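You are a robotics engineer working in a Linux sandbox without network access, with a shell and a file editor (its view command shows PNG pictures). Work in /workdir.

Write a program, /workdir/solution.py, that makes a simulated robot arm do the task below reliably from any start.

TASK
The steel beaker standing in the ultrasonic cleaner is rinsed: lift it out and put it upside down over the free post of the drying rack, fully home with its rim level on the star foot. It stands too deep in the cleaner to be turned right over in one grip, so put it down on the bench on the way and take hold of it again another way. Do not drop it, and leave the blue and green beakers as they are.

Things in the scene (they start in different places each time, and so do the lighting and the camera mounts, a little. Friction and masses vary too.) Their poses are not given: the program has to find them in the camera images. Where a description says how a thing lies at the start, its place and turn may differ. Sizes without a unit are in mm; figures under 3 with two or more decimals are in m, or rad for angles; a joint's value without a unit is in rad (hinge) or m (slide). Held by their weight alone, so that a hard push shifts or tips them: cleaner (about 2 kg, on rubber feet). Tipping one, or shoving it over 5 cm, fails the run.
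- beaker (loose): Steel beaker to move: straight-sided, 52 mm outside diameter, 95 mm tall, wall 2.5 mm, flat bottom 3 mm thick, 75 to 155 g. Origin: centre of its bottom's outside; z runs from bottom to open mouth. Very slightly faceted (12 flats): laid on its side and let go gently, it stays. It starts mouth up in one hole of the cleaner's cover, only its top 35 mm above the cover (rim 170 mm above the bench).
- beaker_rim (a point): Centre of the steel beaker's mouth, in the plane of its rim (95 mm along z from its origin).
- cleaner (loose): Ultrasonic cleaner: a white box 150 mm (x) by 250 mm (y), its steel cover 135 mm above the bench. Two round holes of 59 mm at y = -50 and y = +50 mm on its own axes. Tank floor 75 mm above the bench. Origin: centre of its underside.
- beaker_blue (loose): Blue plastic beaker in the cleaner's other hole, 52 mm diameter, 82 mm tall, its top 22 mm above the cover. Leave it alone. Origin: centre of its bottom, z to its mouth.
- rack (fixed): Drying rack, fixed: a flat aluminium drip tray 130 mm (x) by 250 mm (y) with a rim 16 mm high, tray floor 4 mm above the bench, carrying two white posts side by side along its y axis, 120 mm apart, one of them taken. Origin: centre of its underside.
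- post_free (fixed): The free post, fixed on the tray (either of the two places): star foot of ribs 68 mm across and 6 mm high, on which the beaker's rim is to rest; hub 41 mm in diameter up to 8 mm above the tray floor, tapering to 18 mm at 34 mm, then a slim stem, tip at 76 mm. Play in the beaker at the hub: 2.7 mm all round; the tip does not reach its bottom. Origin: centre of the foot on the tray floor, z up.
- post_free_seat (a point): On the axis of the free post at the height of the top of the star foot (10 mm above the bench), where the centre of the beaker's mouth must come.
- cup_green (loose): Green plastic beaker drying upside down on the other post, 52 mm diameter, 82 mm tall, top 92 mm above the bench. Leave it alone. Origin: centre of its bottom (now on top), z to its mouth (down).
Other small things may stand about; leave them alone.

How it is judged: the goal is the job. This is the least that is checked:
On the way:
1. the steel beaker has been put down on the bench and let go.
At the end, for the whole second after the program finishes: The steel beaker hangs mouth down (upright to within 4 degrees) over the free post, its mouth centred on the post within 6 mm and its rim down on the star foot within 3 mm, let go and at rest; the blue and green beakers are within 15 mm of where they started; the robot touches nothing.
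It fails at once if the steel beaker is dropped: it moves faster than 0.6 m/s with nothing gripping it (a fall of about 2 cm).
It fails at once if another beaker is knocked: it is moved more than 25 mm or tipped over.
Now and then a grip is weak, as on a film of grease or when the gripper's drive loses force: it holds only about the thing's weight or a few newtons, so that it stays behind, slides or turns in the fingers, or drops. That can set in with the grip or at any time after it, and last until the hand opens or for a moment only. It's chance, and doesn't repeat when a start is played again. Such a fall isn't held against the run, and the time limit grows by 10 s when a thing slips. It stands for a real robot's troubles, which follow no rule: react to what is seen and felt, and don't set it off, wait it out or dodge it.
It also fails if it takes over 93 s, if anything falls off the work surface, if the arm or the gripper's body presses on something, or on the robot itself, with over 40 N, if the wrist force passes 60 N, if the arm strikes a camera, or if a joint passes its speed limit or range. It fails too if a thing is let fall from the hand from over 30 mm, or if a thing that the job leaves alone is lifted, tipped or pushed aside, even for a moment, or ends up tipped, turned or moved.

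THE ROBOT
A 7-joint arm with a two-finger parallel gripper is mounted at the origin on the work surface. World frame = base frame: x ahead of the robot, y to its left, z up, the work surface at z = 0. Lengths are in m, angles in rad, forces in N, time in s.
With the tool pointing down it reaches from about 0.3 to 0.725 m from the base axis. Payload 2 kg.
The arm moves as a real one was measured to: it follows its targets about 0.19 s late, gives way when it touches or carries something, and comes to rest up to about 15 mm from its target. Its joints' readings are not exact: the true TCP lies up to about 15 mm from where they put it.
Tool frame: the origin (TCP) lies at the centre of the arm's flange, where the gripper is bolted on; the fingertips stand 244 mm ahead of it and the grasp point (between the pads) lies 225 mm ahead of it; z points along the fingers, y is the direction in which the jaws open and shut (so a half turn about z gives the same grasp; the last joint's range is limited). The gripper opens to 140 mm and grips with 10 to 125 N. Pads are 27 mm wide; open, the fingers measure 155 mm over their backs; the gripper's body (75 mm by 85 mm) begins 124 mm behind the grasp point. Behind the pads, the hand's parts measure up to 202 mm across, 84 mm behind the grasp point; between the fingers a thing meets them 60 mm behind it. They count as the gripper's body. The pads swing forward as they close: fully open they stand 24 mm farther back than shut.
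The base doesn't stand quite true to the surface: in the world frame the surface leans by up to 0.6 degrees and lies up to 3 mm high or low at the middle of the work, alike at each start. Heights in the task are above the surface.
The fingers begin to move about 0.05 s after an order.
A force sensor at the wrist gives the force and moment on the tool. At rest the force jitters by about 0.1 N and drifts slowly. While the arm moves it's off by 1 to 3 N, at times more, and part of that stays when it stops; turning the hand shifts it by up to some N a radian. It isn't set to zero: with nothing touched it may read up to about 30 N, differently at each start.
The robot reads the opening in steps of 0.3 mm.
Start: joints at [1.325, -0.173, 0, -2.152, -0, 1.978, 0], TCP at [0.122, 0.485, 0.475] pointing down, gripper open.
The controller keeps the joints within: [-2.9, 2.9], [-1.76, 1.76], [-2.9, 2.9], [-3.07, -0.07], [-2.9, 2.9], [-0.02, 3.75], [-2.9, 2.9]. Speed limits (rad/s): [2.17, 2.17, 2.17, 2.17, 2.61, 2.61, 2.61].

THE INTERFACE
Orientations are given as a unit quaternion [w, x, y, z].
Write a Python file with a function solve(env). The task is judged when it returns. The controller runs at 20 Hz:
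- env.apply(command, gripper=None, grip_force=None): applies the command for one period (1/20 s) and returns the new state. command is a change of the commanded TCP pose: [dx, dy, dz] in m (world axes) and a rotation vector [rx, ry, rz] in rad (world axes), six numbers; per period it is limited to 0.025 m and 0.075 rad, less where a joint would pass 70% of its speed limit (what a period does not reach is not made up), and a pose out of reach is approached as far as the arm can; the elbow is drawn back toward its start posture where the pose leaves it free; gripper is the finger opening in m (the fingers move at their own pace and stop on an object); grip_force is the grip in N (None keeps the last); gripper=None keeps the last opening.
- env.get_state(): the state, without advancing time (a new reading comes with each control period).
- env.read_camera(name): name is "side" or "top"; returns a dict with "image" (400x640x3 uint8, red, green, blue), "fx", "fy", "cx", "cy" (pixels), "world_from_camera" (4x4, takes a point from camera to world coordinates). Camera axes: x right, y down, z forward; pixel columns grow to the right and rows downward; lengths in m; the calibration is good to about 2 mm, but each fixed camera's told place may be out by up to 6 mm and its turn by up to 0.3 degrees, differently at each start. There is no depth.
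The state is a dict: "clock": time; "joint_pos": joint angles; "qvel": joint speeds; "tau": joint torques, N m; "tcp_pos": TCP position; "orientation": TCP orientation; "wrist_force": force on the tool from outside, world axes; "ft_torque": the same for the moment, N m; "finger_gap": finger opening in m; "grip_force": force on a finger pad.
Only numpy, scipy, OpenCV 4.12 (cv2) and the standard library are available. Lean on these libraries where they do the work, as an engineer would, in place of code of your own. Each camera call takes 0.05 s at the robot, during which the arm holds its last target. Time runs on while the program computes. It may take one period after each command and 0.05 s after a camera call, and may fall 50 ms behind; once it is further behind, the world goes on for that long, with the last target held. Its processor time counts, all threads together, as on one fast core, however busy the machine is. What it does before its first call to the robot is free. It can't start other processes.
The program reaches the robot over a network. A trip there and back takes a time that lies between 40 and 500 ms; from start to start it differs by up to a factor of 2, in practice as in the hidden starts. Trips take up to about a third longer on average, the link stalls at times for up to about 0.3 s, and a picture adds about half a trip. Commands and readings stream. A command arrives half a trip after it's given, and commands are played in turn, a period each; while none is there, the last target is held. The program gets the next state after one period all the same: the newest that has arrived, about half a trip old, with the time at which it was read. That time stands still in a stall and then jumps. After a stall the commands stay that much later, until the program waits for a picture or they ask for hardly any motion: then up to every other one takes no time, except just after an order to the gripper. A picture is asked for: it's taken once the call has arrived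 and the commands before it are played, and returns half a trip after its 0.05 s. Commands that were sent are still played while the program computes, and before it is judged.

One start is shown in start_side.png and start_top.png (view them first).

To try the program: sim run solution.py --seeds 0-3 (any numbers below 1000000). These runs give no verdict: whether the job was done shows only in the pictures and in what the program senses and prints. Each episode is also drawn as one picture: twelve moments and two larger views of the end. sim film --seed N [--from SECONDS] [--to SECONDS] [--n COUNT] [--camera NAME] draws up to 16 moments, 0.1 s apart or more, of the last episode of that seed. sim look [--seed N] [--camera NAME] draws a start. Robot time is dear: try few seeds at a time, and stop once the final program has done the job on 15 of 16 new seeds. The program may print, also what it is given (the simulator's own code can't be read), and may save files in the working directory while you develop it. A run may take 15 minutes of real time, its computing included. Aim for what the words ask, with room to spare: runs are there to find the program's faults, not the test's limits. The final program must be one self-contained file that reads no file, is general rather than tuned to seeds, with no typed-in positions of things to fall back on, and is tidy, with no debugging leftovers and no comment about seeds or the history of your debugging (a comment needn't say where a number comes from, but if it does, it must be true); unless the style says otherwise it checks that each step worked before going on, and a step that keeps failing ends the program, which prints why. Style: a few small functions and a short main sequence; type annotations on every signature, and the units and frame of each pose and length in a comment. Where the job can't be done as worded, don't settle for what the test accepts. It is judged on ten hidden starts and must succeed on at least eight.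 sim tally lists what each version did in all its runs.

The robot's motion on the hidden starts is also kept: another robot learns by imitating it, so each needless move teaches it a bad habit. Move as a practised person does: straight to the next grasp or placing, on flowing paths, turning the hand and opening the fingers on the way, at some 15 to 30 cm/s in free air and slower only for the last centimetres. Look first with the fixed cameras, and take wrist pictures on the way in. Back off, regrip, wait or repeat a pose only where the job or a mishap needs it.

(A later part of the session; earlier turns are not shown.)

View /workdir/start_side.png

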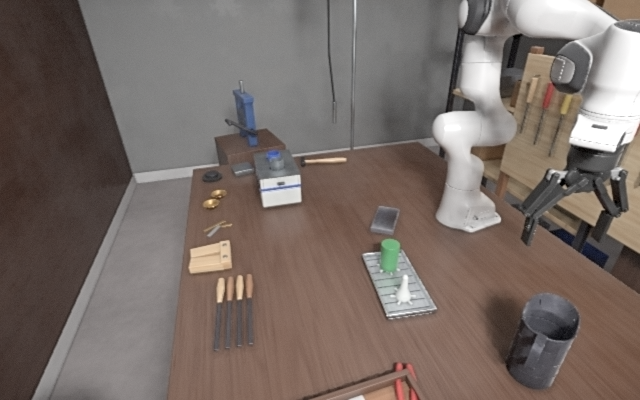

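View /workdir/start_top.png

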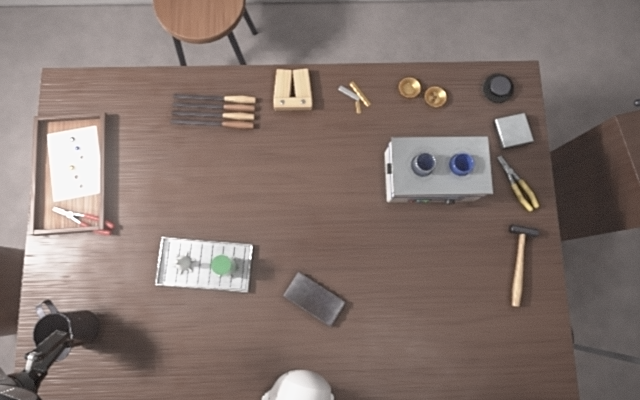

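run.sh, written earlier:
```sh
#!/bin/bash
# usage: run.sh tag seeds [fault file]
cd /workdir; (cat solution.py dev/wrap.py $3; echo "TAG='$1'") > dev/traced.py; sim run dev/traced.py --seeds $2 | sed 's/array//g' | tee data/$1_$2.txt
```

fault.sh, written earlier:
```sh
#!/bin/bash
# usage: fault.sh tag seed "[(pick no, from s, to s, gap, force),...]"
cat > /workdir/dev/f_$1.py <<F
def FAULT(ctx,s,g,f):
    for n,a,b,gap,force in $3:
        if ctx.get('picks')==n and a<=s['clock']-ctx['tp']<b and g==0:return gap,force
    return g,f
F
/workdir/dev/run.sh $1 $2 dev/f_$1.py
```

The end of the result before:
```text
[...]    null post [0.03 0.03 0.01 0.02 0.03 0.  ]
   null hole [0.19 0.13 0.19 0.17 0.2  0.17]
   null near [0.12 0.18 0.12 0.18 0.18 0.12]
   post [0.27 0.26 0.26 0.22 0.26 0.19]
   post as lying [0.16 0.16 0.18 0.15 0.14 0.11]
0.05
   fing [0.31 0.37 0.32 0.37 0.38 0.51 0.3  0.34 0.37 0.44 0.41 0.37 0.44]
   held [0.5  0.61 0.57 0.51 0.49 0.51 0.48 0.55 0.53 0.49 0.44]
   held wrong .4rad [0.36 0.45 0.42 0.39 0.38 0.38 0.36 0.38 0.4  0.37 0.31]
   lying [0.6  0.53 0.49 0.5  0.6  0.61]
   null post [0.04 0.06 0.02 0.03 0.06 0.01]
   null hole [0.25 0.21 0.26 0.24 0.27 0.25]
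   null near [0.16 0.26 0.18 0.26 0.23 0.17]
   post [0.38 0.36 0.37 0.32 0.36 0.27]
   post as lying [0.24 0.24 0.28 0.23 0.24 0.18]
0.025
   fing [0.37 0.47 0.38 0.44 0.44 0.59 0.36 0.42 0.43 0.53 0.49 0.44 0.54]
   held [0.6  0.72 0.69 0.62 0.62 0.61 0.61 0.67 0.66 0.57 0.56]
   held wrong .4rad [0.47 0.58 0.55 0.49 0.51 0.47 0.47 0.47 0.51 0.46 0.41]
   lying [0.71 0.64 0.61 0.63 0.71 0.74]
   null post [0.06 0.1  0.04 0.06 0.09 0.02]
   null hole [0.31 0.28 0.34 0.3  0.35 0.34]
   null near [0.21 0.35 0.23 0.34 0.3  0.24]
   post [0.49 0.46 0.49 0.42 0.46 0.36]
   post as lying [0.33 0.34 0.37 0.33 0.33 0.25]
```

```bash
cd /workdir; PYTHONPATH=dev python - <<'E'
from ed import Ed
with Ed() as e:
    e.rep("EDGE_SLOPE = 0.1 ","EDGE_SLOPE = 0.05")
    e.rep("SEEN, CLEARLY_SEEN = 0.14, 0.3 ","SEEN, CLEARLY_SEEN = 0.16, 0.33")
    e.span("    beaker, quality = fit_beaker(views, guess, hand.pos","    return beaker if quality > SEEN else guess",'''    beaker, quality = fit_beaker(views, guess, hand.pos, jaws, [0.018, 0.018, 0.018, 0.08], 600)
    slipped, rival = fit_beaker(views, guess, hand.pos, jaws, [0.035, 0.035, 0.035, 1.8], 6000)
    if rival > quality + 0.04:
        beaker, quality = slipped, rival
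''')
    e.span("def see_resting(","def fit_resting","")
    e.rep("def search(",'''def see_resting(views: list[View], scene: Scene, guess: Beaker, last_axis: Array) -> Beaker | None:
    """The beaker's pose if it rests about where `guess` has it; `views` begins with the top view."""
    if np.allclose(guess.centre, scene.in_hole.centre):
        return guess if in_cleaner(views[0], scene) else None
    beaker, quality = fit_resting(views, scene, guess.centre, last_axis)
    near = np.linalg.norm((beaker.centre - guess.centre)[:2]) < 0.04
    return beaker if near and quality > (SEEN if scene.is_home(beaker) else CLEARLY_SEEN) else None


def search(''')
    e.rep("    def distances(self",'''    def is_home(self, beaker: Beaker) -> bool:
        return beaker.stands and np.abs(beaker.centre - self.on_post.centre).max() < 0.007

    def distances(self''')
    e.rep("if beaker.stands and np.abs(beaker.centre - scene.on_post.centre).max() < 0.007:","if scene.is_home(beaker):")
    e.rep("    top, fits = views[0], []\n",'''    top, fits = views[0], []
    for view in views:
        hole = view.project(circle(at_height(scene.hole[None], COVER_Z), HOLE_RADIUS)[0])
        view.ignore(cv2.fillPoly(np.zeros(view.image.shape[:2], np.uint8), hole.round().astype(np.int32), 1))
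''')
    e.rep("        (2, 0, 0, -0.2, 0.08),","        (1, 0, 0, 0, 0.125), (2, 0, 0, -0.2, 0.08),")
E
python dev/t6.py data/b_1-5.txt | grep b_
sed -i "s/def fb(r,v,g,\*a):print(T(),'  fit',r\[0\].centre,mm(ctx\['p'\]\[:3\]),np.degrees(ctx\['p'\]\[3:\]).round(1),round(r\[1\],2));/def fb(r,v,g,*a):ctx.setdefault('qs',[]).append(round(r[1],2));/" dev/wrap.py
python - <<'E'
s=open('/workdir/dev/wrap.py').read()
s=s.replace("    hook('fit_beaker',fb)\n","""    hook('fit_beaker',fb)
    hook('see_held',lambda r,v,h,b:print(T(),'see_held',mm(r.centre-b.in_world(h).centre),np.degrees(np.arccos(min(1,r.axis@b.in_world(h).axis))).round(1),ctx.pop('qs')))
    for n in('see_resting','search'):hook(n,lambda r,*a,n=n:print(T(),n,r and (r.centre,r.axis),ctx.pop('qs',0)))
""")
open('/workdir/dev/wrap.py','w').write(s)
E
cat > dev/f_turn.py <<'E'
# grips at another angle than the program believes, as if the beaker had turned in the fingers
_pick0=pick;_leaning0=leaning;_cg0=choose_grip;_N=[0];_W={}
def choose_grip(scene,joints,beaker):
    g=_cg0(scene,joints,beaker);_N[0]+=1;_W['R']=Rotation.identity()
    if _N[0] in (1,3):
        s=np.sign((g.rot*POINT_DOWN).as_euler('ZYX')[1]);_W['R']=Rotation.from_rotvec(-s*(.5 if _N[0]==1 else -.2)*JAW_AXIS)
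    return Pose(g.pos,g.rot*_W['R'])
def pick(arm,scene,beaker):
    h=_pick0(arm,scene,beaker);return Beaker(_W['R'].apply(h.centre),_W['R'].apply(h.axis))
E
dev/fault.sh d 7 "[(2,1.2,1.5,.06,60)]"; dev/run.sh e 8 dev/f_turn.py;  python dev/show.py data/d_7.txt data/e_8.txt
```

View /workdir/looks/z.png

```text
b_90217 [0.82 0.8  0.67 0.67 0.67 0.68 0.67] [0.67 0.66 0.85 0.85 0.85 0.85 0.85]
b_1673 [0.79 0.76 0.58 0.64 0.61 0.61 0.61] [0.67 0.58 0.84 0.79 0.84 0.85 0.84]
b_14707 [0.78 0.78 0.67 0.66 0.67 0.67 0.67] [0.75 0.73 0.86 0.85 0.85 0.85 0.85]
b_91290 [0.78 0.79 0.42 0.44 0.44 0.43 0.43] [0.71 0.7  0.85 0.85 0.85 0.85 0.85]
b_124 [0.84 0.83 0.65 0.66 0.67 0.68 0.67] [0.7  0.68 0.82 0.85 0.85 0.85 0.85]
seed 7: stopped at 13.45 s: the program stopped with an error, or used up its computing time (13.45 s, 0.33 s of it while the program computed)
  peaks (forces smoothed over 0.04 s; joint_speed as a share of its limit): {'wrist_N': 8.83, 'joint_speed': 0.44}
  printed:
    Traceback (most recent call last):
      File "/workdir/dev/traced.py", line 962, in solve
        try:_solve(E())
            ~~~~~~^^^^^
      File "/workdir/dev/traced.py", line 916, in solve
        beaker = move_beaker(arm, scene, beaker, to_post=been_on_bench)
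      File "/workdir/dev/traced.py", line 907, in move_beaker
        return find_beaker(arm, scene, beaker, beaker.axis)
      File "/workdir/dev/traced.py", line 884, in find_beaker
        beaker = see_resting(arm.look_past_fingers(scene), scene, guess)
      File "/workdir/dev/traced.py", line 945, in w
        t=_tm.process_time();r=o(*a,**k);ctx['dt']=_tm.process_time()-t;f(r,*a,**k);return r
                               ~^^^^^^^^
    TypeError: see_resting() missing 1 required positional argument: 'last_axis'
      0.4 hole [ 0.398 -0.43   0.075] seat [0.455 0.184 0.01 ] side [-2.7 -3.   4.4] 0.57
      5.0 fingers [-6.4  4.3  0. ] 0.32
      6.2 touch_down True err [-1.7 -0.1  5.9] [0.1 0.8 0.5] off [-6.4  4.3  0. ]
      6.8 held [25.1 -0.  25.1] [-0.714  0.    -0.7  ] gap 49.0 off [-5.8  2.2 -5.9] q [-0.3  0.1 -0.2 -2.3 -1.1  2.3 -1.1]
      6.9 choose_bench_placing (([ 0.55 , -0.011,  0.026]), ([ 0.259, -0.966, -0.   ]), ([0.966, 0.259, 0.   ])) 0.12
     10.4 see_held [0.3 8.1 8.5] 1.1 [0.57, 0.57]
     12.3 touch_down True err [ 1.3 -0.7 -1.2] [-0. -0. -0.] off [-3.5  2.8 -5.9]
    saved d_86932
seed 7 drawn, picture: /workdir/pics/film_12_7.png
1 run
seed 8: stopped at 15.47 s: the program stopped with an error, or used up its computing time (15.47 s, 0.6 s of it while the program computed)
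  peaks (forces smoothed over 0.04 s; joint_speed as a share of its limit): {'wrist_N': 6.97, 'joint_speed': 0.49}
  printed:
    Traceback (most recent call last):
      File "/workdir/dev/traced.py", line 962, in solve
        try:_solve(E())
            ~~~~~~^^^^^
      File "/workdir/dev/traced.py", line 916, in solve
        beaker = move_beaker(arm, scene, beaker, to_post=been_on_bench)
      File "/workdir/dev/traced.py", line 907, in move_beaker
        return find_beaker(arm, scene, beaker, beaker.axis)
      File "/workdir/dev/traced.py", line 884, in find_beaker
        beaker = see_resting(arm.look_past_fingers(scene), scene, guess)
      File "/workdir/dev/traced.py", line 945, in w
        t=_tm.process_time();r=o(*a,**k);ctx['dt']=_tm.process_time()-t;f(r,*a,**k);return r
                               ~^^^^^^^^
    TypeError: see_resting() missing 1 required positional argument: 'last_axis'
      0.4 hole [ 0.427 -0.297  0.075] seat [0.451 0.237 0.01 ] side [ 2.8 -1.8  0.4] 0.57
      4.5 fingers [0. 0. 0.] 0.07
      5.7 touch_down True err [ 1.2 -2.   4.8] [0.  0.5 0.5] off [0. 0. 0.]
      6.3 held [20.5  0.  29.1] [-0.703  0.    -0.711] gap 49.6 off [ 0.5 -1.2 -4.8] q [-0.2 -0.  -0.3 -2.2 -0.3  2.2 -1.3]
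      6.4 choose_bench_placing (([0.549, 0.033, 0.026]), ([ 0.259, -0.966, -0.   ]), ([0.966, 0.259, 0.   ])) 0.14
      9.3 see_held [-1.2  3.  -6.4] 27.9 [0.47, 0.57]
    The beaker has turned in the fingers.
      9.5 choose_bench_placing (([0.549, 0.033, 0.048]), ([0., 0., 1.]), ([ 0.966, -0.259,  0.   ])) 0.23
     11.8 see_held [-15.2  -7.9  10.1] 0.1 [0.41, 0.41]
     13.4 touch_down True err [-0.2 -0.5  2.5] [-0.1  0.4 -0.2] off [-12.3   1.9  -4.8]
    saved e_22148
seed 8 drawn, picture: /workdir/pics/film_13_8.png
1 run
```

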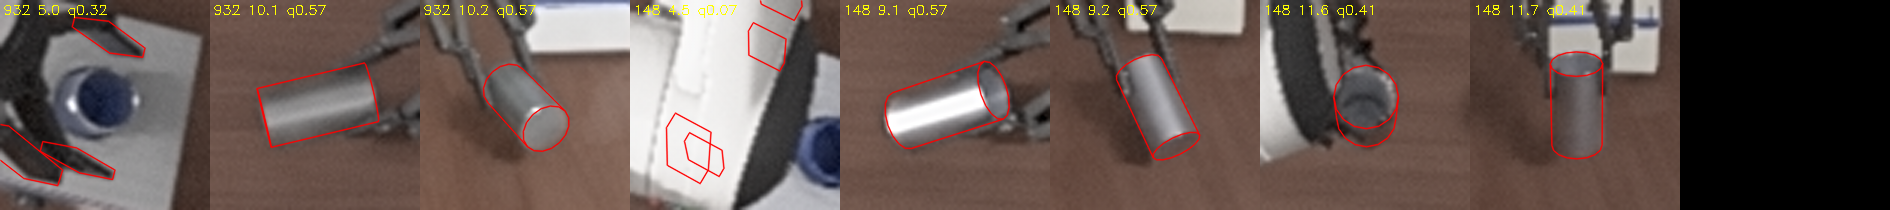

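```bash
cd /workdir; sed -i 's/see_resting(arm.look_past_fingers(scene), scene, guess)/see_resting(arm.look_past_fingers(scene), scene, guess, last_axis)/' solution.py
dev/fault.sh d 7 "[(2,1.2,1.5,.06,60)]"; grep -q Traceback data/d_7.txt || dev/run.sh e 8 dev/f_turn.py;  python dev/show.py data/d_7.txt data/e_8.txt
```

View /workdir/looks/z.png

```text
seed 7: ran (36.47 s, 1.05 s of it while the program computed)
  peaks (forces smoothed over 0.04 s; joint_speed as a share of its limit): {'wrist_N': 8.89, 'joint_speed': 0.51}
  printed:
      0.4 hole [ 0.398 -0.43   0.075] seat [0.455 0.184 0.01 ] side [-2.7 -3.   4.4] 0.57
      5.1 fingers [-6.5  4.4  0. ] 0.32
      6.2 touch_down True err [-1.7 -0.1  5.9] [0.1 0.8 0.5] off [-6.5  4.4  0. ]
      6.8 held [25.1 -0.  25. ] [-0.714  0.    -0.7  ] gap 49.0 off [-5.9  2.3 -5.9] q [-0.3  0.1 -0.2 -2.3 -1.1  2.3 -1.1]
      6.9 choose_bench_placing (([ 0.55 , -0.011,  0.026]), ([ 0.259, -0.966, -0.   ]), ([0.966, 0.259, 0.   ])) 0.14
     10.4 see_held [-0.1  7.6  7.6] 1.2 [0.57, 0.58]
     12.3 touch_down True err [ 1.1 -0.7 -2.2] [-0.1 -0.  -0. ] off [-4.   2.8 -5.9]
     13.6 see_resting (([ 0.556, -0.013,  0.028]), ([ 0.247, -0.969,  0.   ])) [0.56, 0.3, 0.58]
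     16.3 fingers [-5.8 -1.5  0. ] 0.41
     17.7 touch_down True err [ 0.4 -1.7 -5.8] [-0.8  0.1 -0.2] off [-9.8  1.3 -5.9]
     18.3 held [-8.4 -0.   8.3] [-0.696  0.     0.718] gap 49.3 off [-11.1   1.1  -0.1] q [ 0.5  0.5 -0.2 -2.1 -1.   2.2 -0.7]
     18.3 choose_post_placing (([0.455, 0.184, 0.058]), ([-0., -0., -1.]), ([1., 0., 0.])) 0.01
    Trying again: the beaker is not in the fingers.
     20.6 see_resting None [0.17, 0.08, 0.22]
     23.9 search (([0.503, 0.096, 0.04 ]), ([ 0.189, -0.966, -0.174])) [0.46, 0.27, 0.56, 0.36, 0.25, 0.45, 0.13, 0.11, 0.14, 0.32, 0.17, 0.55, 0.42, 0.22, 0.56]
     26.8 fingers [ 1.2 -4.2  0. ] 0.38
     28.4 held [-10.3  -0.    2.9] [-0.714 -0.     0.7  ] gap 49.6 off [-9.9 -3.  -0.1] q [ 0.6  0.4 -0.1 -2.1 -0.7  2.2 -0.8]
     28.4 choose_post_placing (([0.455, 0.184, 0.058]), ([-0., -0., -1.]), ([1., 0., 0.])) 0.01
     31.0 see_held [ 4.2 10.7  4.5] 1.0 [0.49, 0.5]
     33.0 slide_home None err [-0.6 -2.7 -0.2] [ 0.2 -0.1 -0.2] off [-5.6 -3.  -0. ]
     35.1 see_resting (([0.457, 0.186, 0.056]), ([-0., -0., -1.])) [0.24, 0.4, 0.3]
    The beaker hangs on the post.
    saved d_86932
seed 7 drawn, picture: /workdir/pics/film_14_7.png
1 run
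seed 8: ran (42.23 s, 1.16 s of it while the program computed)
  peaks (forces smoothed over 0.04 s; joint_speed as a share of its limit): {'wrist_N': 13.92, 'joint_speed': 0.51}
  printed:
      0.3 hole [ 0.427 -0.297  0.075] seat [0.451 0.237 0.01 ] side [ 2.8 -1.8  0.4] 0.57
      4.5 fingers [0. 0. 0.] 0.06
      5.7 touch_down True err [ 1.3 -2.   4.7] [0.  0.5 0.5] off [0. 0. 0.]
      6.3 held [20.6  0.  29.1] [-0.703  0.    -0.711] gap 49.6 off [ 0.5 -1.2 -4.7] q [-0.2 -0.  -0.3 -2.2 -0.3  2.2 -1.3]
      6.4 choose_bench_placing (([0.549, 0.033, 0.026]), ([ 0.259, -0.966, -0.   ]), ([0.966, 0.259, 0.   ])) 0.13
      9.3 see_held [-1.3  2.9 -5.9] 27.5 [0.47, 0.57]
    The beaker has turned in the fingers.
      9.5 choose_bench_placing (([0.549, 0.033, 0.048]), ([0., 0., 1.]), ([ 0.966, -0.259,  0.   ])) 0.23
     11.8 see_held [-14.5  -8.4   9.1] 0.1 [0.42, 0.42]
     13.4 touch_down True err [-0.  -0.2  1.7] [-0.1  0.4 -0.2] off [-11.7   1.7  -4.7]
     15.5 see_resting (([0.551, 0.028, 0.049]), ([0., 0., 1.])) [0.33, 0.61, 0.36]
     16.8 fingers [ 2.5 -0.3  0. ] 0.49
     18.4 held [18.9  0.  21.4] [-0.724  0.    -0.689] gap 49.9 off [-9.2  1.3 -4.7] q [ 0.5  0.6 -0.2 -1.6 -0.5  1.7 -0.7]
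     18.4 choose_post_placing None 0.01
     18.5 choose_bench_placing (([0.549, 0.033, 0.026]), ([ 0.259, -0.966, -0.   ]), ([0.966, 0.259, 0.   ])) 0.16
     21.4 see_held [5.5 4.9 8.4] 0.2 [0.6, 0.61]
     23.1 touch_down True err [ 0.4  0.5 -2. ] [0.1 0.1 0.1] off [-2.8  3.  -4.6]
     24.1 see_resting (([0.549, 0.037, 0.033]), ([ 0.222, -0.975,  0.   ])) [0.58, 0.29, 0.6]
     26.9 fingers [-5.1 -7.   0. ] 0.45
     28.4 touch_down True err [ 0.8 -1.  -5.1] [-0.6 -0.  -0.2] off [-7.9 -4.  -4.6]
     29.0 held [-11.2   0.   11.6] [-0.707  0.     0.708] gap 49.3 off [-8.8 -4.3  0.5] q [ 0.7  0.6 -0.2 -1.9 -0.9  2.  -0.6]
     29.0 choose_post_placing (([0.451, 0.237, 0.058]), ([-0., -0., -1.]), ([0.966, 0.259, 0.   ])) 0.01
     32.0 see_held [ 4.  16.   7.2] 13.8 [0.36, 0.45]
    The beaker has turned in the fingers.
     32.0 choose_post_placing (([0.451, 0.237, 0.058]), ([-0., -0., -1.]), ([ 0.866, -0.5  ,  0.   ])) 0.01
     34.0 see_held [-1.1  8.2  7.4] 14.6 [0.42, 0.48]
    The beaker has turned in the fingers.
     34.0 choose_post_placing (([0.451, 0.237, 0.058]), ([-0., -0., -1.]), ([ 0.966, -0.259,  0.   ])) 0.01
     35.4 see_held [ -1.7 -12.9  -4.9] 17.3 [0.3, 0.39]
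    The beaker has turned in the fingers.
     35.4 choose_post_placing (([0.451, 0.237, 0.058]), ([-0., -0., -1.]), ([ 0.866, -0.5  ,  0.   ])) 0.01
     36.9 see_held [-0.5 -1.2 -3.7] 0.4 [0.45, 0.45]
     38.8 slide_home None err [ 2.2  1.2 -0. ] [ 0.3 -0.5 -0.1] off [-3.9 -0.4  0.5]
     40.9 see_resting (([0.453, 0.241, 0.059]), ([-0., -0., -1.])) [0.24, 0.38, 0.26]
    The beaker hangs on the post.
    saved e_22148
seed 8 drawn, picture: /workdir/pics/film_15_8.png
1 run
```

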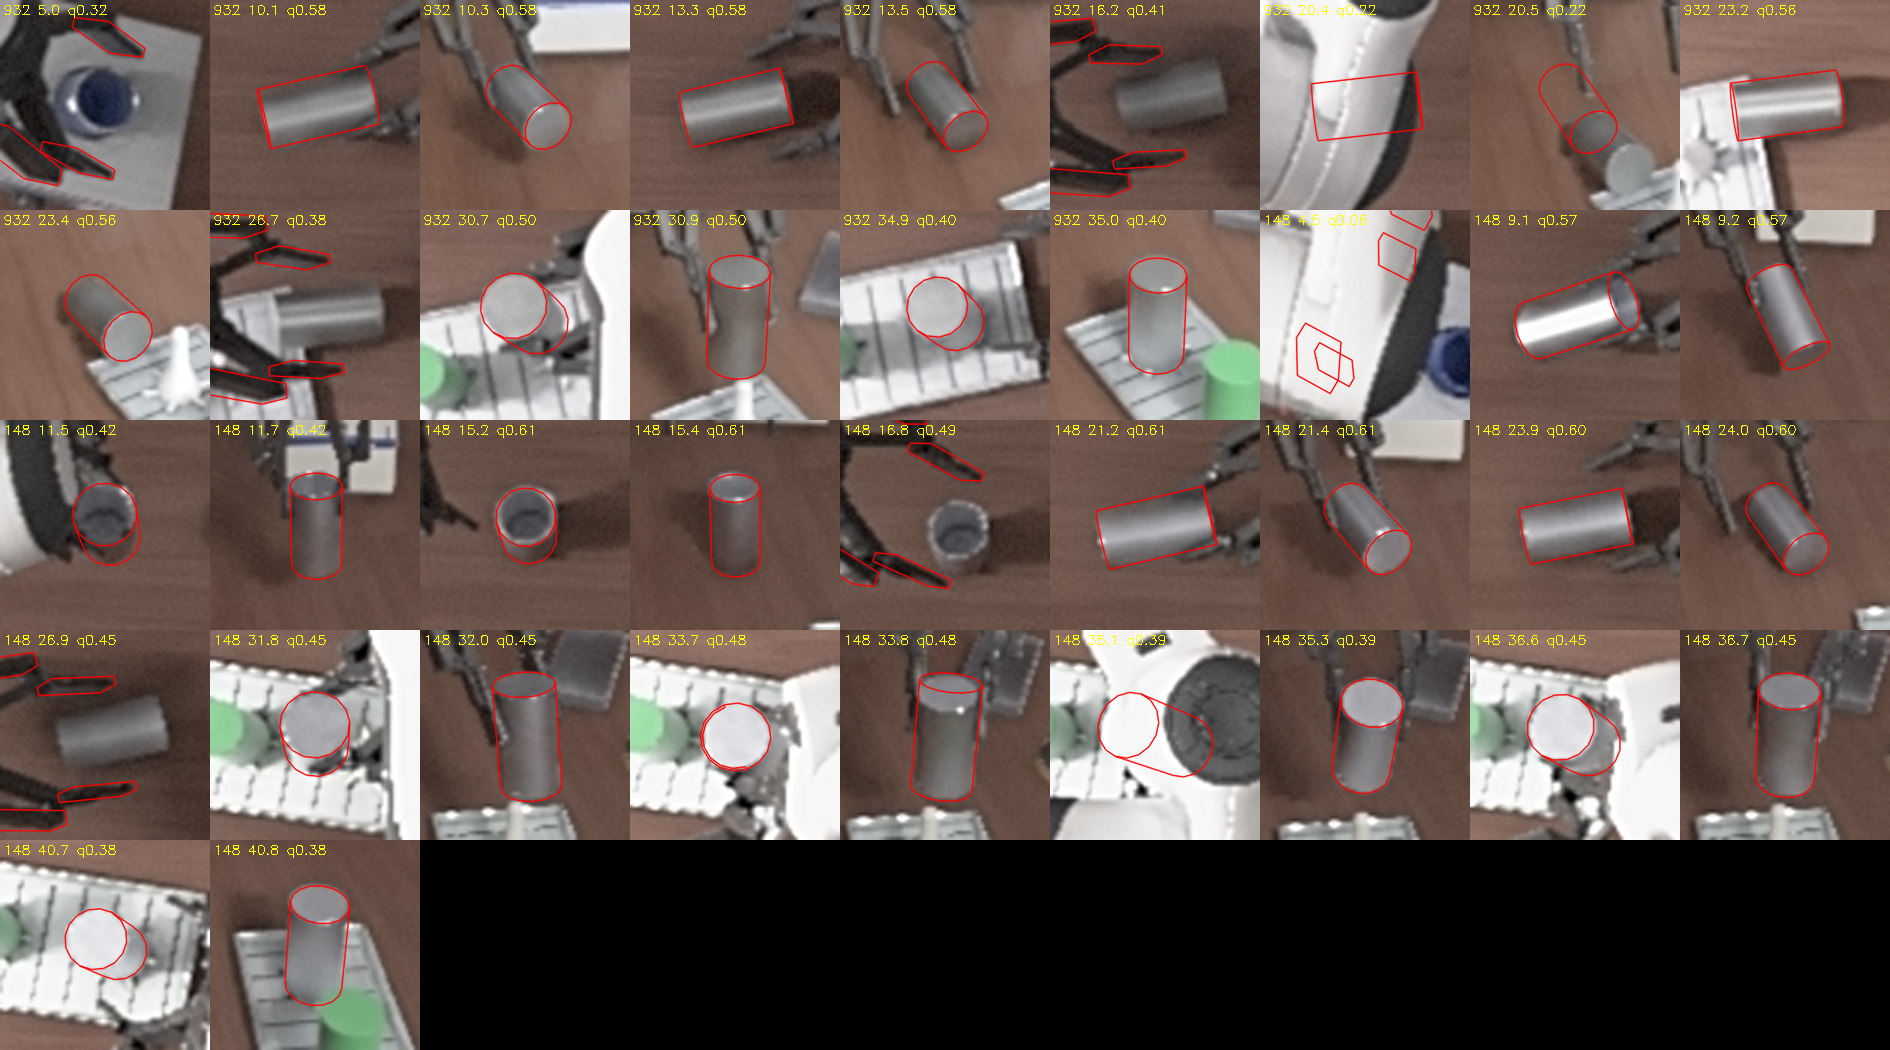

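```bash
cd /workdir; PYTHONPATH=dev python - <<'E'
from ed import Ed
with Ed() as e:
    e.span("    side = RADIUS * unit(np.cross(axis, eye","\n\n# -----",'''    aside = np.cross(axis, unit(eye - centre))
    side, half = RADIUS * unit(aside), axis * length / 2
    front, steps = np.cross(side, axis), np.linspace(-1, 1, 9)[:, None]
    near = np.linspace(0, 2 * np.pi, 17)[:, None]
    # Seen end-on, the far end merges with the near one and must not count a second time.
    far = np.pi / 2 * steps * np.minimum(np.linalg.norm(aside, axis=-1, keepdims=True) / 0.2, 1) ** 2
    return [centre + side + steps * half, centre - side + steps * half,
            centre + half + np.sin(near) * side + np.cos(near) * front,
            centre - half + np.sin(far) * side + np.cos(far) * front]
''')
    e.rep('''only_new: bool = True) -> Array:
        """How well each pose's outline lies on edges of the picture, from 0 to 1."""''','''only_new: bool = True, full: Array | None = None) -> Array:
        """For each pose, the outline's length on edges as a share of its whole, or of `full` pixels."""''')
    e.rep("return np.average(edge / (edge + EDGE_SLOPE), weights=lengths, axis=1)","on_edges = np.sum(lengths * edge / (edge + EDGE_SLOPE), axis=1)\n        return on_edges / (lengths.sum(axis=1) if full is None else full)")
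    e.span("    return np.mean([view.match(cylinder","\n\ndef fit_beaker",'''    """Mean match of each pose, against one outline length so that foreshortening gains nothing."""
    full = 2 * LENGTH + 2 * np.pi * RADIUS
    return np.mean([
        view.match(cylinder(beakers, view.eye), full=full * view.scale(beakers.centre)) for view in views], axis=0)
''')
    e.rep("    def locate(",'''    def scale(self, points: Array) -> Array:
        """Pixels to the m at world points (m)."""
        return self.focal[0] / ((points - self.eye) @ self.axes[:, 2])

    def locate(''')
    e.rep("        sizes = radii * self.focal[0] / ((centres[0] - self.eye) @ self.axes[:, 2])\n        for pixel, size in zip(self.project(centres[0]), sizes):","        for pixel, size in zip(self.project(centres[0]), radii * self.scale(centres[0])):")
    e.rep("MAX_PLACINGS = 7, 4","MAX_PLACINGS = 7, 6")
E
python - <<'E'
s=open('/workdir/dev/t4.py').read()
s=s.replace("(.1,.05,.025)","(.05,)").replace("    print(k)","""            nom=see_held(vs,h,b.in_hand(h))
            for t in(0,.2,-.2,.6,-1.2):
                R=Rotation.from_rotvec(j*t);g=Beaker(h.pos+R.apply(nom.centre-h.pos)+np.random.uniform(-.012,.012,3),R.apply(nom.axis));r=see_held(vs,h,g.in_hand(h))
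                add(f'deg off from {t}',np.degrees(np.arccos(min(1,r.axis@b.axis))).round(0))
    print(k)""")
open('/workdir/dev/t4.py','w').write(s)
E
python dev/t4.py data/b_1-5.txt data/c_6.txt data/d_7.txt data/e_8.txt
```

```text
0.05
   fing [0.31 0.37 0.32 0.37 0.38 0.51 0.3  0.34 0.37 0.44 0.41 0.37 0.44 0.32 0.41 0.38 0.07 0.49 0.45]
   held [0.51 0.57 0.55 0.47 0.49 0.48 0.47 0.52 0.52 0.48 0.42 0.56 0.46 0.58 0.39 0.6  0.41 0.34 0.38 0.43]
   held wrong .4rad [0.37 0.41 0.43 0.36 0.39 0.36 0.37 0.35 0.36 0.36 0.3  0.46 0.34 0.46 0.33 0.45 0.32 0.4  0.26 0.3 ]
   deg off from 0 [ 3.  0.  0.  2.  3.  2.  0.  1.  0.  0.  0.  1.  0.  1.  0.  0.  3. 21.  0.  1.]
   deg off from 0.2 [ 2.  0.  0.  2.  2.  2.  6.  0.  2.  3.  0.  0.  0.  0. 11.  3.  4. 11.  1.  0.]
   deg off from -0.2 [ 3.  0.  9.  2. 11.  2. 10.  0.  1.  0.  0.  9.  0.  0.  0.  0.  3. 21.  0.  0.]
   deg off from 0.6 [ 2.  0.  0.  2.  3.  2.  0.  0.  2.  0.  0.  7.  0.  0.  2.  0.  3. 21.  1.  1.]
   deg off from -1.2 [ 3.  0.  0.  2.  2.  2.  0.  0.  2.  2.  0.  3.  0.  0.  3.  3.  3. 23.  0.  1.]
   lying [0.61 0.52 0.49 0.5  0.58 0.59 0.58 0.22 0.56 0.6 ]
   null post [0.04 0.05 0.01 0.03 0.05 0.01 0.04 0.04 0.03 0.06]
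   null hole [0.22 0.21 0.23 0.22 0.24 0.21 0.2  0.19 0.19 0.19]
   null near [0.17 0.25 0.18 0.25 0.22 0.17 0.3  0.19 0.2  0.3 ]
   post [0.35 0.33 0.35 0.3  0.34 0.26 0.37 0.54 0.35]
   post as lying [0.24 0.24 0.28 0.23 0.22 0.18 0.23 0.34 0.23]
```

```bash
cd /workdir; PYTHONPATH=dev python - <<'E'
from ed import Ed
with Ed() as e:
    e.rep('''        for i in range(len(path.pos)):
            self.step(path[i])
            if self.load[2] > 7 or np.linalg.norm(self.load[3:]) > 0.35:
''','''        moments = deque([self.load[3:]], 2 * LAG)
        for i in range(len(path.pos)):
            self.step(path[i])
            moments.append(self.load[3:])
            if self.load[2] > TOUCH_FORCE or np.linalg.norm(moments[-1] - moments[0]) > TOUCH_MOMENT:
''')
    e.rep("GRIP_FORCE, BUMP_FORCE = 60.0, 18.0\n","GRIP_FORCE, BUMP_FORCE = 60.0, 18.0\nTOUCH_FORCE, TOUCH_MOMENT = 7.0, 0.35     # N upward; N m of quick change at the wrist\n")
    e.rep("        for _ in range(LAG - 1):\n","        while np.linalg.norm(self.aims[-1].pos - self.aims[0].pos) > 1e-6:\n")
    e.rep("np.arange(-0.9, 0.9, 0.08)","np.linspace(-0.72, 0.72, 19)")
E
for s in $(seq 24 93); do p=$(sim look --seed $s --camera top | awk '{print $2}'); mv $p looks/top_$s.png; done
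sed -e "s/range(24)/range(94)/; s/looks\/{n}_{s.sd}.png/looks\/{n}_{s.sd if n==\"top\" else 0}.png/; s/sheet(o,4/sheet([cv2.resize(x,None,fx=.5,fy=.5,interpolation=cv2.INTER_AREA) for x in o[24:]],8/" dev/t2.py > dev/t2b.py; python dev/t2b.py > data/plan.txt; tail -3 data/plan.txt; python - <<'E'
import re,numpy as np
L=open('/workdir/data/plan.txt').read().splitlines()
A=np.array([[list(map(float,m)) for m in re.findall(r'y *(\S+) c *(\S+) g *(\S+) v *(\S+) m(\S+)\]',l)] for l in L]);print(A.shape);print(A.min(0));print(A.max(0))
for l,a in zip(L,A):
    if a[:,2].min()<24 or a[:,3].min()<5:print(l)
E
```

View /workdir/looks/z.png

```bash
cd /workdir; cat > dev/f_flip.py <<'E'
# takes the lying beaker for the wrong way round, once
_sr0=see_resting;_N=[0]
def see_resting(*a):
    b=_sr0(*a);_N[0]+=1
    return Beaker(b.centre,-b.axis) if _N[0]==1 else b
E
dev/run.sh g 9 dev/f_flip.py; grep -q Traceback data/g_9.txt || (dev/fault.sh h 10 "[(1,1.35,1.65,.06,60)]"; dev/fault.sh i 11 "[(2,1.75,2.05,.06,60)]")
```

```text
91 0.15 0.14 [y -15 c 6.9 g 50 v 58 m1.07] [y -15 c 3.1 g 41 v 41 m0.32] [y -15 c 3.1 g 49 v 78 m1.11] [y   0 c 6.8 g 54 v 34 m0.74]
92 0.17 0.16 [y -45 c 7.7 g 50 v 78 m0.96] [y  30 c 3.2 g 65 v 50 m0.68] [y  30 c 2.8 g 52 v 75 m0.33] [y  90 c 7.0 g 37 v 35 m0.57]
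93 0.15 0.13 [y -15 c 7.1 g 50 v 49 m1.24] [y  15 c 2.7 g 57 v 60 m0.53] [y  15 c 2.8 g 52 v 70 m1.17] [y  15 c 7.0 g 54 v 33 m0.78]
(94, 4, 5)
[[ -60.      6.9    35.     20.      0.76]
 [-165.      2.6    23.     -6.      0.27]
 [-165.      2.6    27.     18.      0.33]
 [-165.      6.     11.      6.      0.35]]
[[ 15.     8.2   50.    79.     1.29]
 [ 30.     5.3   78.    75.     0.71]
 [ 30.     4.7  106.    84.     1.17]
 [105.    10.4   56.    82.     1.07]]
42 0.18 0.13 [y -15 c 7.6 g 37 v 36 m1.07] [y   0 c 4.2 g 23 v 69 m0.68] [y   0 c 2.6 g 56 v 65 m0.96] [y   0 c 6.2 g 54 v 42 m0.52]
49 0.16 0.14 [y -60 c 7.8 g 50 v 79 m0.92] [y  30 c 3.3 g 59 v 52 m0.60] [y  30 c 2.8 g 88 v 75 m0.44] [y 105 c10.4 g 11 v 31 m0.45]
77 0.16 0.14 [y -15 c 7.3 g 42 v 42 m0.91] [y  30 c 4.1 g 48 v -6 m0.27] [y  30 c 3.0 g 52 v 84 m0.89] [y -15 c 7.0 g 56 v 35 m0.57]
```

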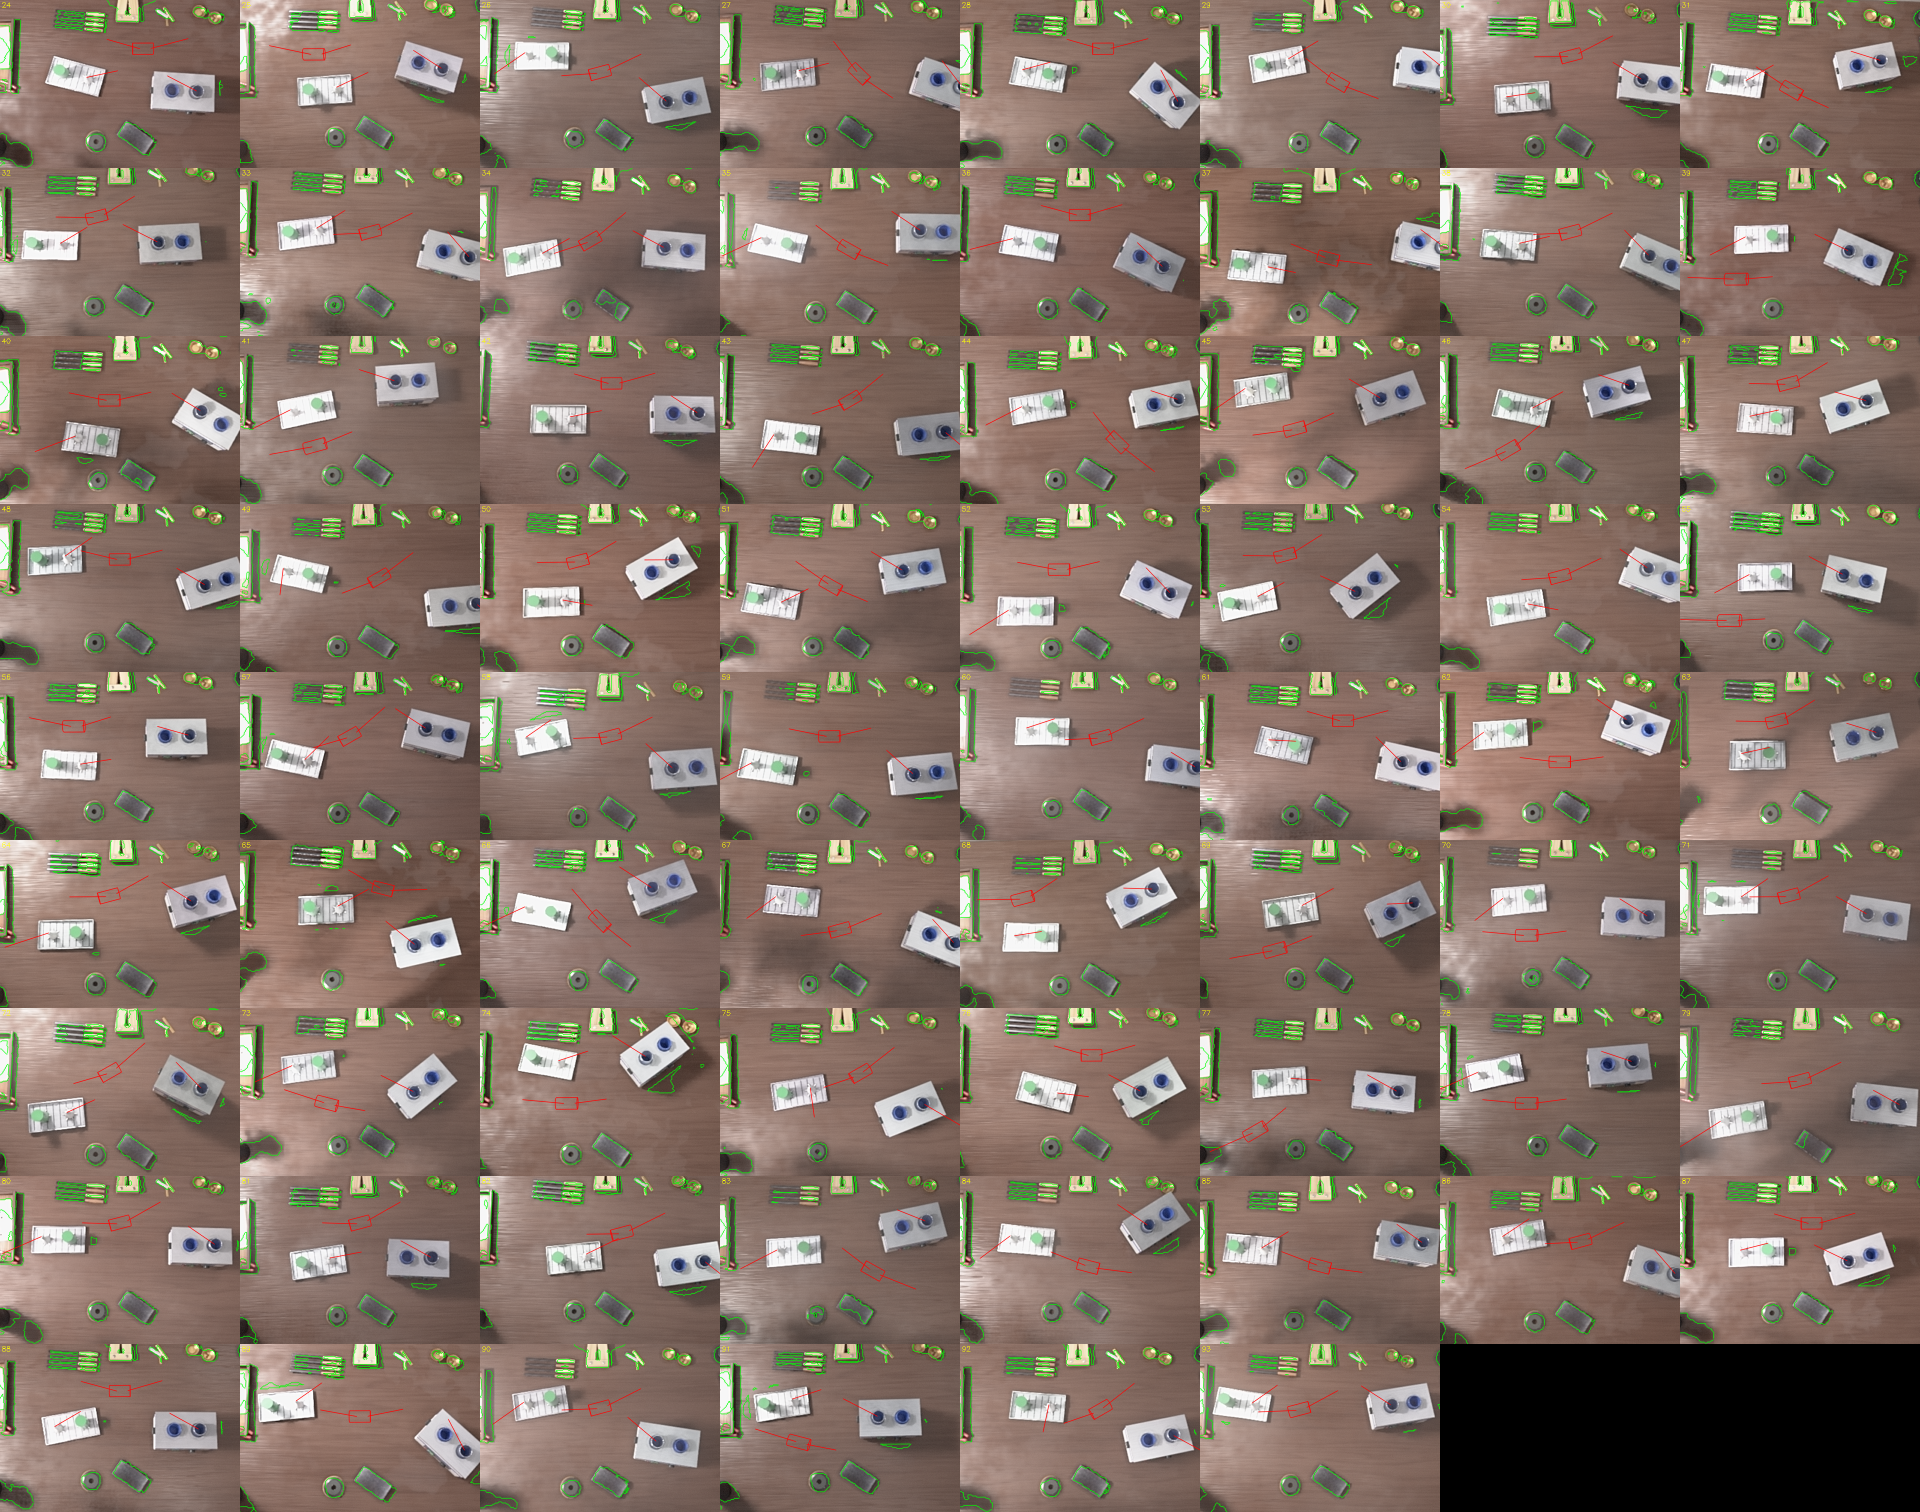

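```text
seed 9: ran (37.4 s, 0.88 s of it while the program computed)
  peaks (forces smoothed over 0.04 s; joint_speed as a share of its limit): {'wrist_N': 13.9, 'joint_speed': 0.58}
  printed:
      0.4 hole [ 0.55  -0.22   0.075] seat [0.45 0.18 0.01] side [ 2.8 -8.8  8.2] 0.56
      4.3 fingers [-2.8  5.6  0. ] 0.37
      5.6 touch_down True err [ 2.6 -1.8  4.8] [-0.3  0.7  0.3] off [-2.8  5.6  0. ]
      6.1 held [22.8 -0.  28.2] [-0.714  0.    -0.7  ] gap 50.2 off [-1.7  4.8 -4.8] q [ 0.3  0.4 -0.3 -1.9 -0.7  1.9 -1. ]
      6.2 choose_bench_placing (([0.622, 0.1  , 0.026]), ([ 0.5  , -0.866, -0.   ]), ([0.866, 0.5  , 0.   ])) 0.14
      9.7 see_held [-0.4  5.2  4.3] 1.4 [0.6, 0.61]
     11.3 touch_down True err [ 1.7 -0.5 -2.3] [-0.1  0.1 -0.1] off [ 0.3  6.  -4.8]
     12.1 see_resting (([0.625, 0.099, 0.031]), ([-0.531,  0.847, -0.   ])) [0.58, 0.24, 0.59]
     13.2 fingers [4.6 4.2 0. ] 0.34
     14.8 touch_down True err [ -3.8  -0.4 -11.8] [-0.1  0.5 -0.3] off [ 4.8 10.2 -4.8]
     15.4 held [13.2 -0.  13.3] [ 0.716 -0.     0.698] gap 49.9 off [1.7 9.1 7. ] q [-0.3  1.   0.2 -1.1  0.4  1.6 -2.4]
     15.4 choose_post_placing (([0.45 , 0.18 , 0.058]), ([-0., -0., -1.]), ([1., 0., 0.])) 0.01
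     18.5 see_held [-1.8 -9.4 -2.2] 1.2 [0.33, 0.34]
     19.4 slide_home None err [-0.7 -6.7 72.3] [-1.8  0.1  0.5] off [-0.2  9.1  7.1]
    The beaker was stopped 72 mm short.
     19.4 choose_post_placing None 0.01
     19.5 choose_bench_placing (([0.622, 0.1  , 0.026]), ([ 0.259, -0.966, -0.   ]), ([0.966, 0.259, 0.   ])) 0.15
     22.5 see_held [ 0.4 -6.5  0.3] 0.2 [0.55, 0.55]
     24.2 touch_down True err [ 0.6  0.2 -3.7] [0.1 0.1 0. ] off [-1.3  8.8  7. ]
     25.0 see_resting (([0.627, 0.103, 0.027]), ([ 0.27 , -0.963,  0.   ])) [0.59, 0.27, 0.61]
     27.5 fingers [-4.9 -6.8  0. ] 0.42
     28.5 touch_down True err [-0.2 -1.9  7.4] [-0.7  0.   0.3] off [-6.2  2.   7. ]
     29.0 held [-10.4  -0.    5.9] [-0.692 -0.     0.722] gap 49.9 off [-4.3  2.8 -0.3] q [ 0.7  0.7 -0.3 -1.7 -0.7  2.1 -0.9]
     29.0 choose_post_placing (([0.45 , 0.18 , 0.058]), ([-0., -0., -1.]), ([1., 0., 0.])) 0.01
     31.9 see_held [6.8 5.1 3.7] 2.3 [0.48, 0.49]
     34.0 slide_home None err [ 1.1  1.7 -0.5] [ 0.5 -0.2 -0.1] off [ 2.4  2.7 -0.3]
     36.1 see_resting (([0.453, 0.183, 0.063]), ([-0., -0., -1.])) [0.2, 0.3, 0.23]
    The beaker hangs on the post.
    saved g_606
seed 9 drawn, picture: /workdir/pics/film_16_9.png
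1 run
seed 10: ran (28.13 s, 0.79 s of it while the program computed)
  peaks (forces smoothed over 0.04 s; joint_speed as a share of its limit): {'wrist_N': 9.67, 'joint_speed': 0.48}
  printed:
      0.3 hole [ 0.442 -0.474  0.075] seat [0.601 0.212 0.01 ] side [ 0.  -8.6  8.6] 0.45
      5.2 fingers [-7.4  9.   0. ] 0.31
      6.3 touch_down True err [-2.6  0.7  8.1] [0.7 0.9 0.4] off [-7.4  9.   0. ]
      6.9 held [23.  -0.  27.7] [-0.707 -0.    -0.707] gap 48.7 off [-6.6  5.9 -8.1] q [-0.2  0.4 -0.4 -1.8 -0.7  2.1 -1.1]
      7.0 choose_bench_placing (([ 0.588, -0.047,  0.026]), ([-0., -1., -0.]), ([1., 0., 0.])) 0.13
    Trying again: the beaker is not in the fingers.
      9.2 see_resting None 0
     13.8 search (([ 0.553, -0.171,  0.032]), ([-0.131, -0.984,  0.121])) [0.43, 0.25, 0.46, 0.27, 0.2, 0.36, 0.33, 0.25, 0.47, 0.31, 0.18, 0.43, 0.12, 0.09, 0.13]
     17.6 fingers [-1.3 -4.5  0. ] 0.36
     19.2 touch_down True err [ 1.3 -1.  -6. ] [ 0.   0.1 -0. ] off [-7.9  1.4 -8.1]
     19.7 held [-12.8  -0.    6.2] [-0.789  0.     0.614] gap 50.6 off [-9.  2. -2.] q [ 0.3  0.6 -0.3 -1.9 -0.8  2.2 -0.8]
     19.7 choose_post_placing (([0.601, 0.212, 0.058]), ([-0., -0., -1.]), ([ 0.966, -0.259,  0.   ])) 0.01
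     22.7 see_held [5.9 2.8 4.8] 0.9 [0.39, 0.4]
     24.7 slide_home None err [-1.6 -7.5  0.6] [-0.1 -0.1 -0.2] off [-4.2  0.7 -2. ]
     26.8 see_resting (([0.603, 0.213, 0.06 ]), ([-0., -0., -1.])) [0.21, 0.3, 0.23]
    The beaker hangs on the post.
    saved h_27075
seed 10 drawn, picture: /workdir/pics/film_17_10.png
1 run
seed 11: ran (41.33 s, 1.72 s of it while the program computed)
  peaks (forces smoothed over 0.04 s; joint_speed as a share of its limit): {'wrist_N': 28.19, 'joint_speed': 0.48}
  printed:
      0.4 hole [ 0.391 -0.187  0.075] seat [0.41  0.216 0.01 ] side [-12.2   1.9   4.7] 0.55
      4.1 fingers [-12.7   3.6   0. ] 0.48
      5.3 touch_down True err [-1.8 -1.1  3.5] [0.2 0.7 0.5] off [-12.7   3.6   0. ]
      5.9 held [20.1 -0.  28.4] [-0.709  0.    -0.705] gap 48.7 off [-12.4   3.1  -3.5] q [ 0.2  0.1 -0.2 -2.2 -0.7  1.8 -0.7]
      6.0 choose_bench_placing (([ 0.628, -0.05 ,  0.026]), ([-0., -1., -0.]), ([1., 0., 0.])) 0.14
      9.3 see_held [0.4 3.7 4.4] 1.1 [0.5, 0.51]
     11.0 touch_down True err [ 0.4  0.  -2.2] [0.1 0.1 0.1] off [-11.9   3.1  -3.5]
     11.7 see_resting (([ 0.634, -0.051,  0.028]), ([-0.021, -0.996,  0.087])) [0.6, 0.32, 0.63]
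     14.3 fingers [-4.2  4.5  0. ] 0.36
     15.7 touch_down True err [-2.4 -2.5 -1.1] [-1.   0.5 -0.4] off [-16.1   7.6  -3.5]
     16.3 held [-9.5 -0.   8.8] [-0.755  0.     0.656] gap 49.3 off [-16.4   7.6  -2.3] q [ 0.5  0.8 -0.3 -1.6 -0.6  2.  -0.9]
     16.3 choose_post_placing (([0.41 , 0.216, 0.058]), ([-0., -0., -1.]), ([1., 0., 0.])) 0.02
    Trying again: the beaker is not in the fingers.
     19.1 see_resting None [0.04, 0.02, 0.04]
     22.0 search (([0.478, 0.064, 0.031]), ([ 0.265, -0.964,  0.   ])) [0.62, 0.26, 0.64, 0.34, 0.18, 0.44, 0.38, 0.25, 0.61, 0.31, 0.17, 0.56, 0.34, 0.15, 0.48]
     24.9 fingers [ 1.9 -8.1  0. ] 0.31
     26.4 touch_down True err [ 1.   0.2 -3. ] [-0.1  0.  -0.1] off [-14.5  -0.5  -2.3]
     27.0 held [-12.7  -0.    3.5] [-0.825  0.     0.566] gap 50.9 off [-15.   -0.8   0.7] q [ 0.5  0.3 -0.1 -2.3 -0.8  2.3 -0.7]
     27.0 choose_post_placing (([0.41 , 0.216, 0.058]), ([-0., -0., -1.]), ([1., 0., 0.])) 0.01
     29.8 see_held [3.1 4.8 3.5] 1.4 [0.49, 0.5]
     30.9 slide_home None err [-0.9  2.7 68. ] [ 1.5 -0.2 -0.2] off [-11.9  -0.8   0.7]
    The beaker was stopped 68 mm short.
     30.9 choose_post_placing None 0.01
     31.0 choose_bench_placing (([0.582, 0.094, 0.026]), ([-0.5  ,  0.866,  0.   ]), ([0.866, 0.5  , 0.   ])) 0.15
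     31.6 see_held [1.5 4.  4.8] 2.0 [0.44, 0.41]
    Something was in the way.
     31.6 choose_post_placing None 0.01
     31.7 choose_bench_placing (([0.582, 0.094, 0.026]), ([-0.5  ,  0.866,  0.   ]), ([0.866, 0.5  , 0.   ])) 0.15
     33.9 see_held [ 2.1 -2.  -0.6] 1.5 [0.43, 0.42]
    Something was in the way.
     33.9 choose_post_placing None 0.01
     34.0 choose_bench_placing (([0.582, 0.094, 0.026]), ([-0.5  ,  0.866,  0.   ]), ([0.866, 0.5  , 0.   ])) 0.13
     35.9 see_held [ 0.5 -1.8 -1.5] 1.8 [0.43, 0.44]
    Something was in the way.
     35.9 choose_post_placing None 0.01
     36.1 choose_bench_placing (([0.582, 0.094, 0.026]), ([-0.5  ,  0.866,  0.   ]), ([0.866, 0.5  , 0.   ])) 0.15
     38.0 see_held [ 0.2 -0.1 -0.1] 0.9 [0.44, 0.44]
    Something was in the way.
     38.0 choose_post_placing None 0.01
     38.1 choose_bench_placing (([0.582, 0.094, 0.026]), ([-0.5  ,  0.866,  0.   ]), ([0.866, 0.5  , 0.   ])) 0.13
     40.0 see_held [-0.3  2.3  0.7] 1.4 [0.44, 0.44]
    Something was in the way.
    Giving up: the beaker could not be put down.
    saved i_97232
seed 11 drawn, picture: /workdir/pics/film_18_11.png
1 run
```

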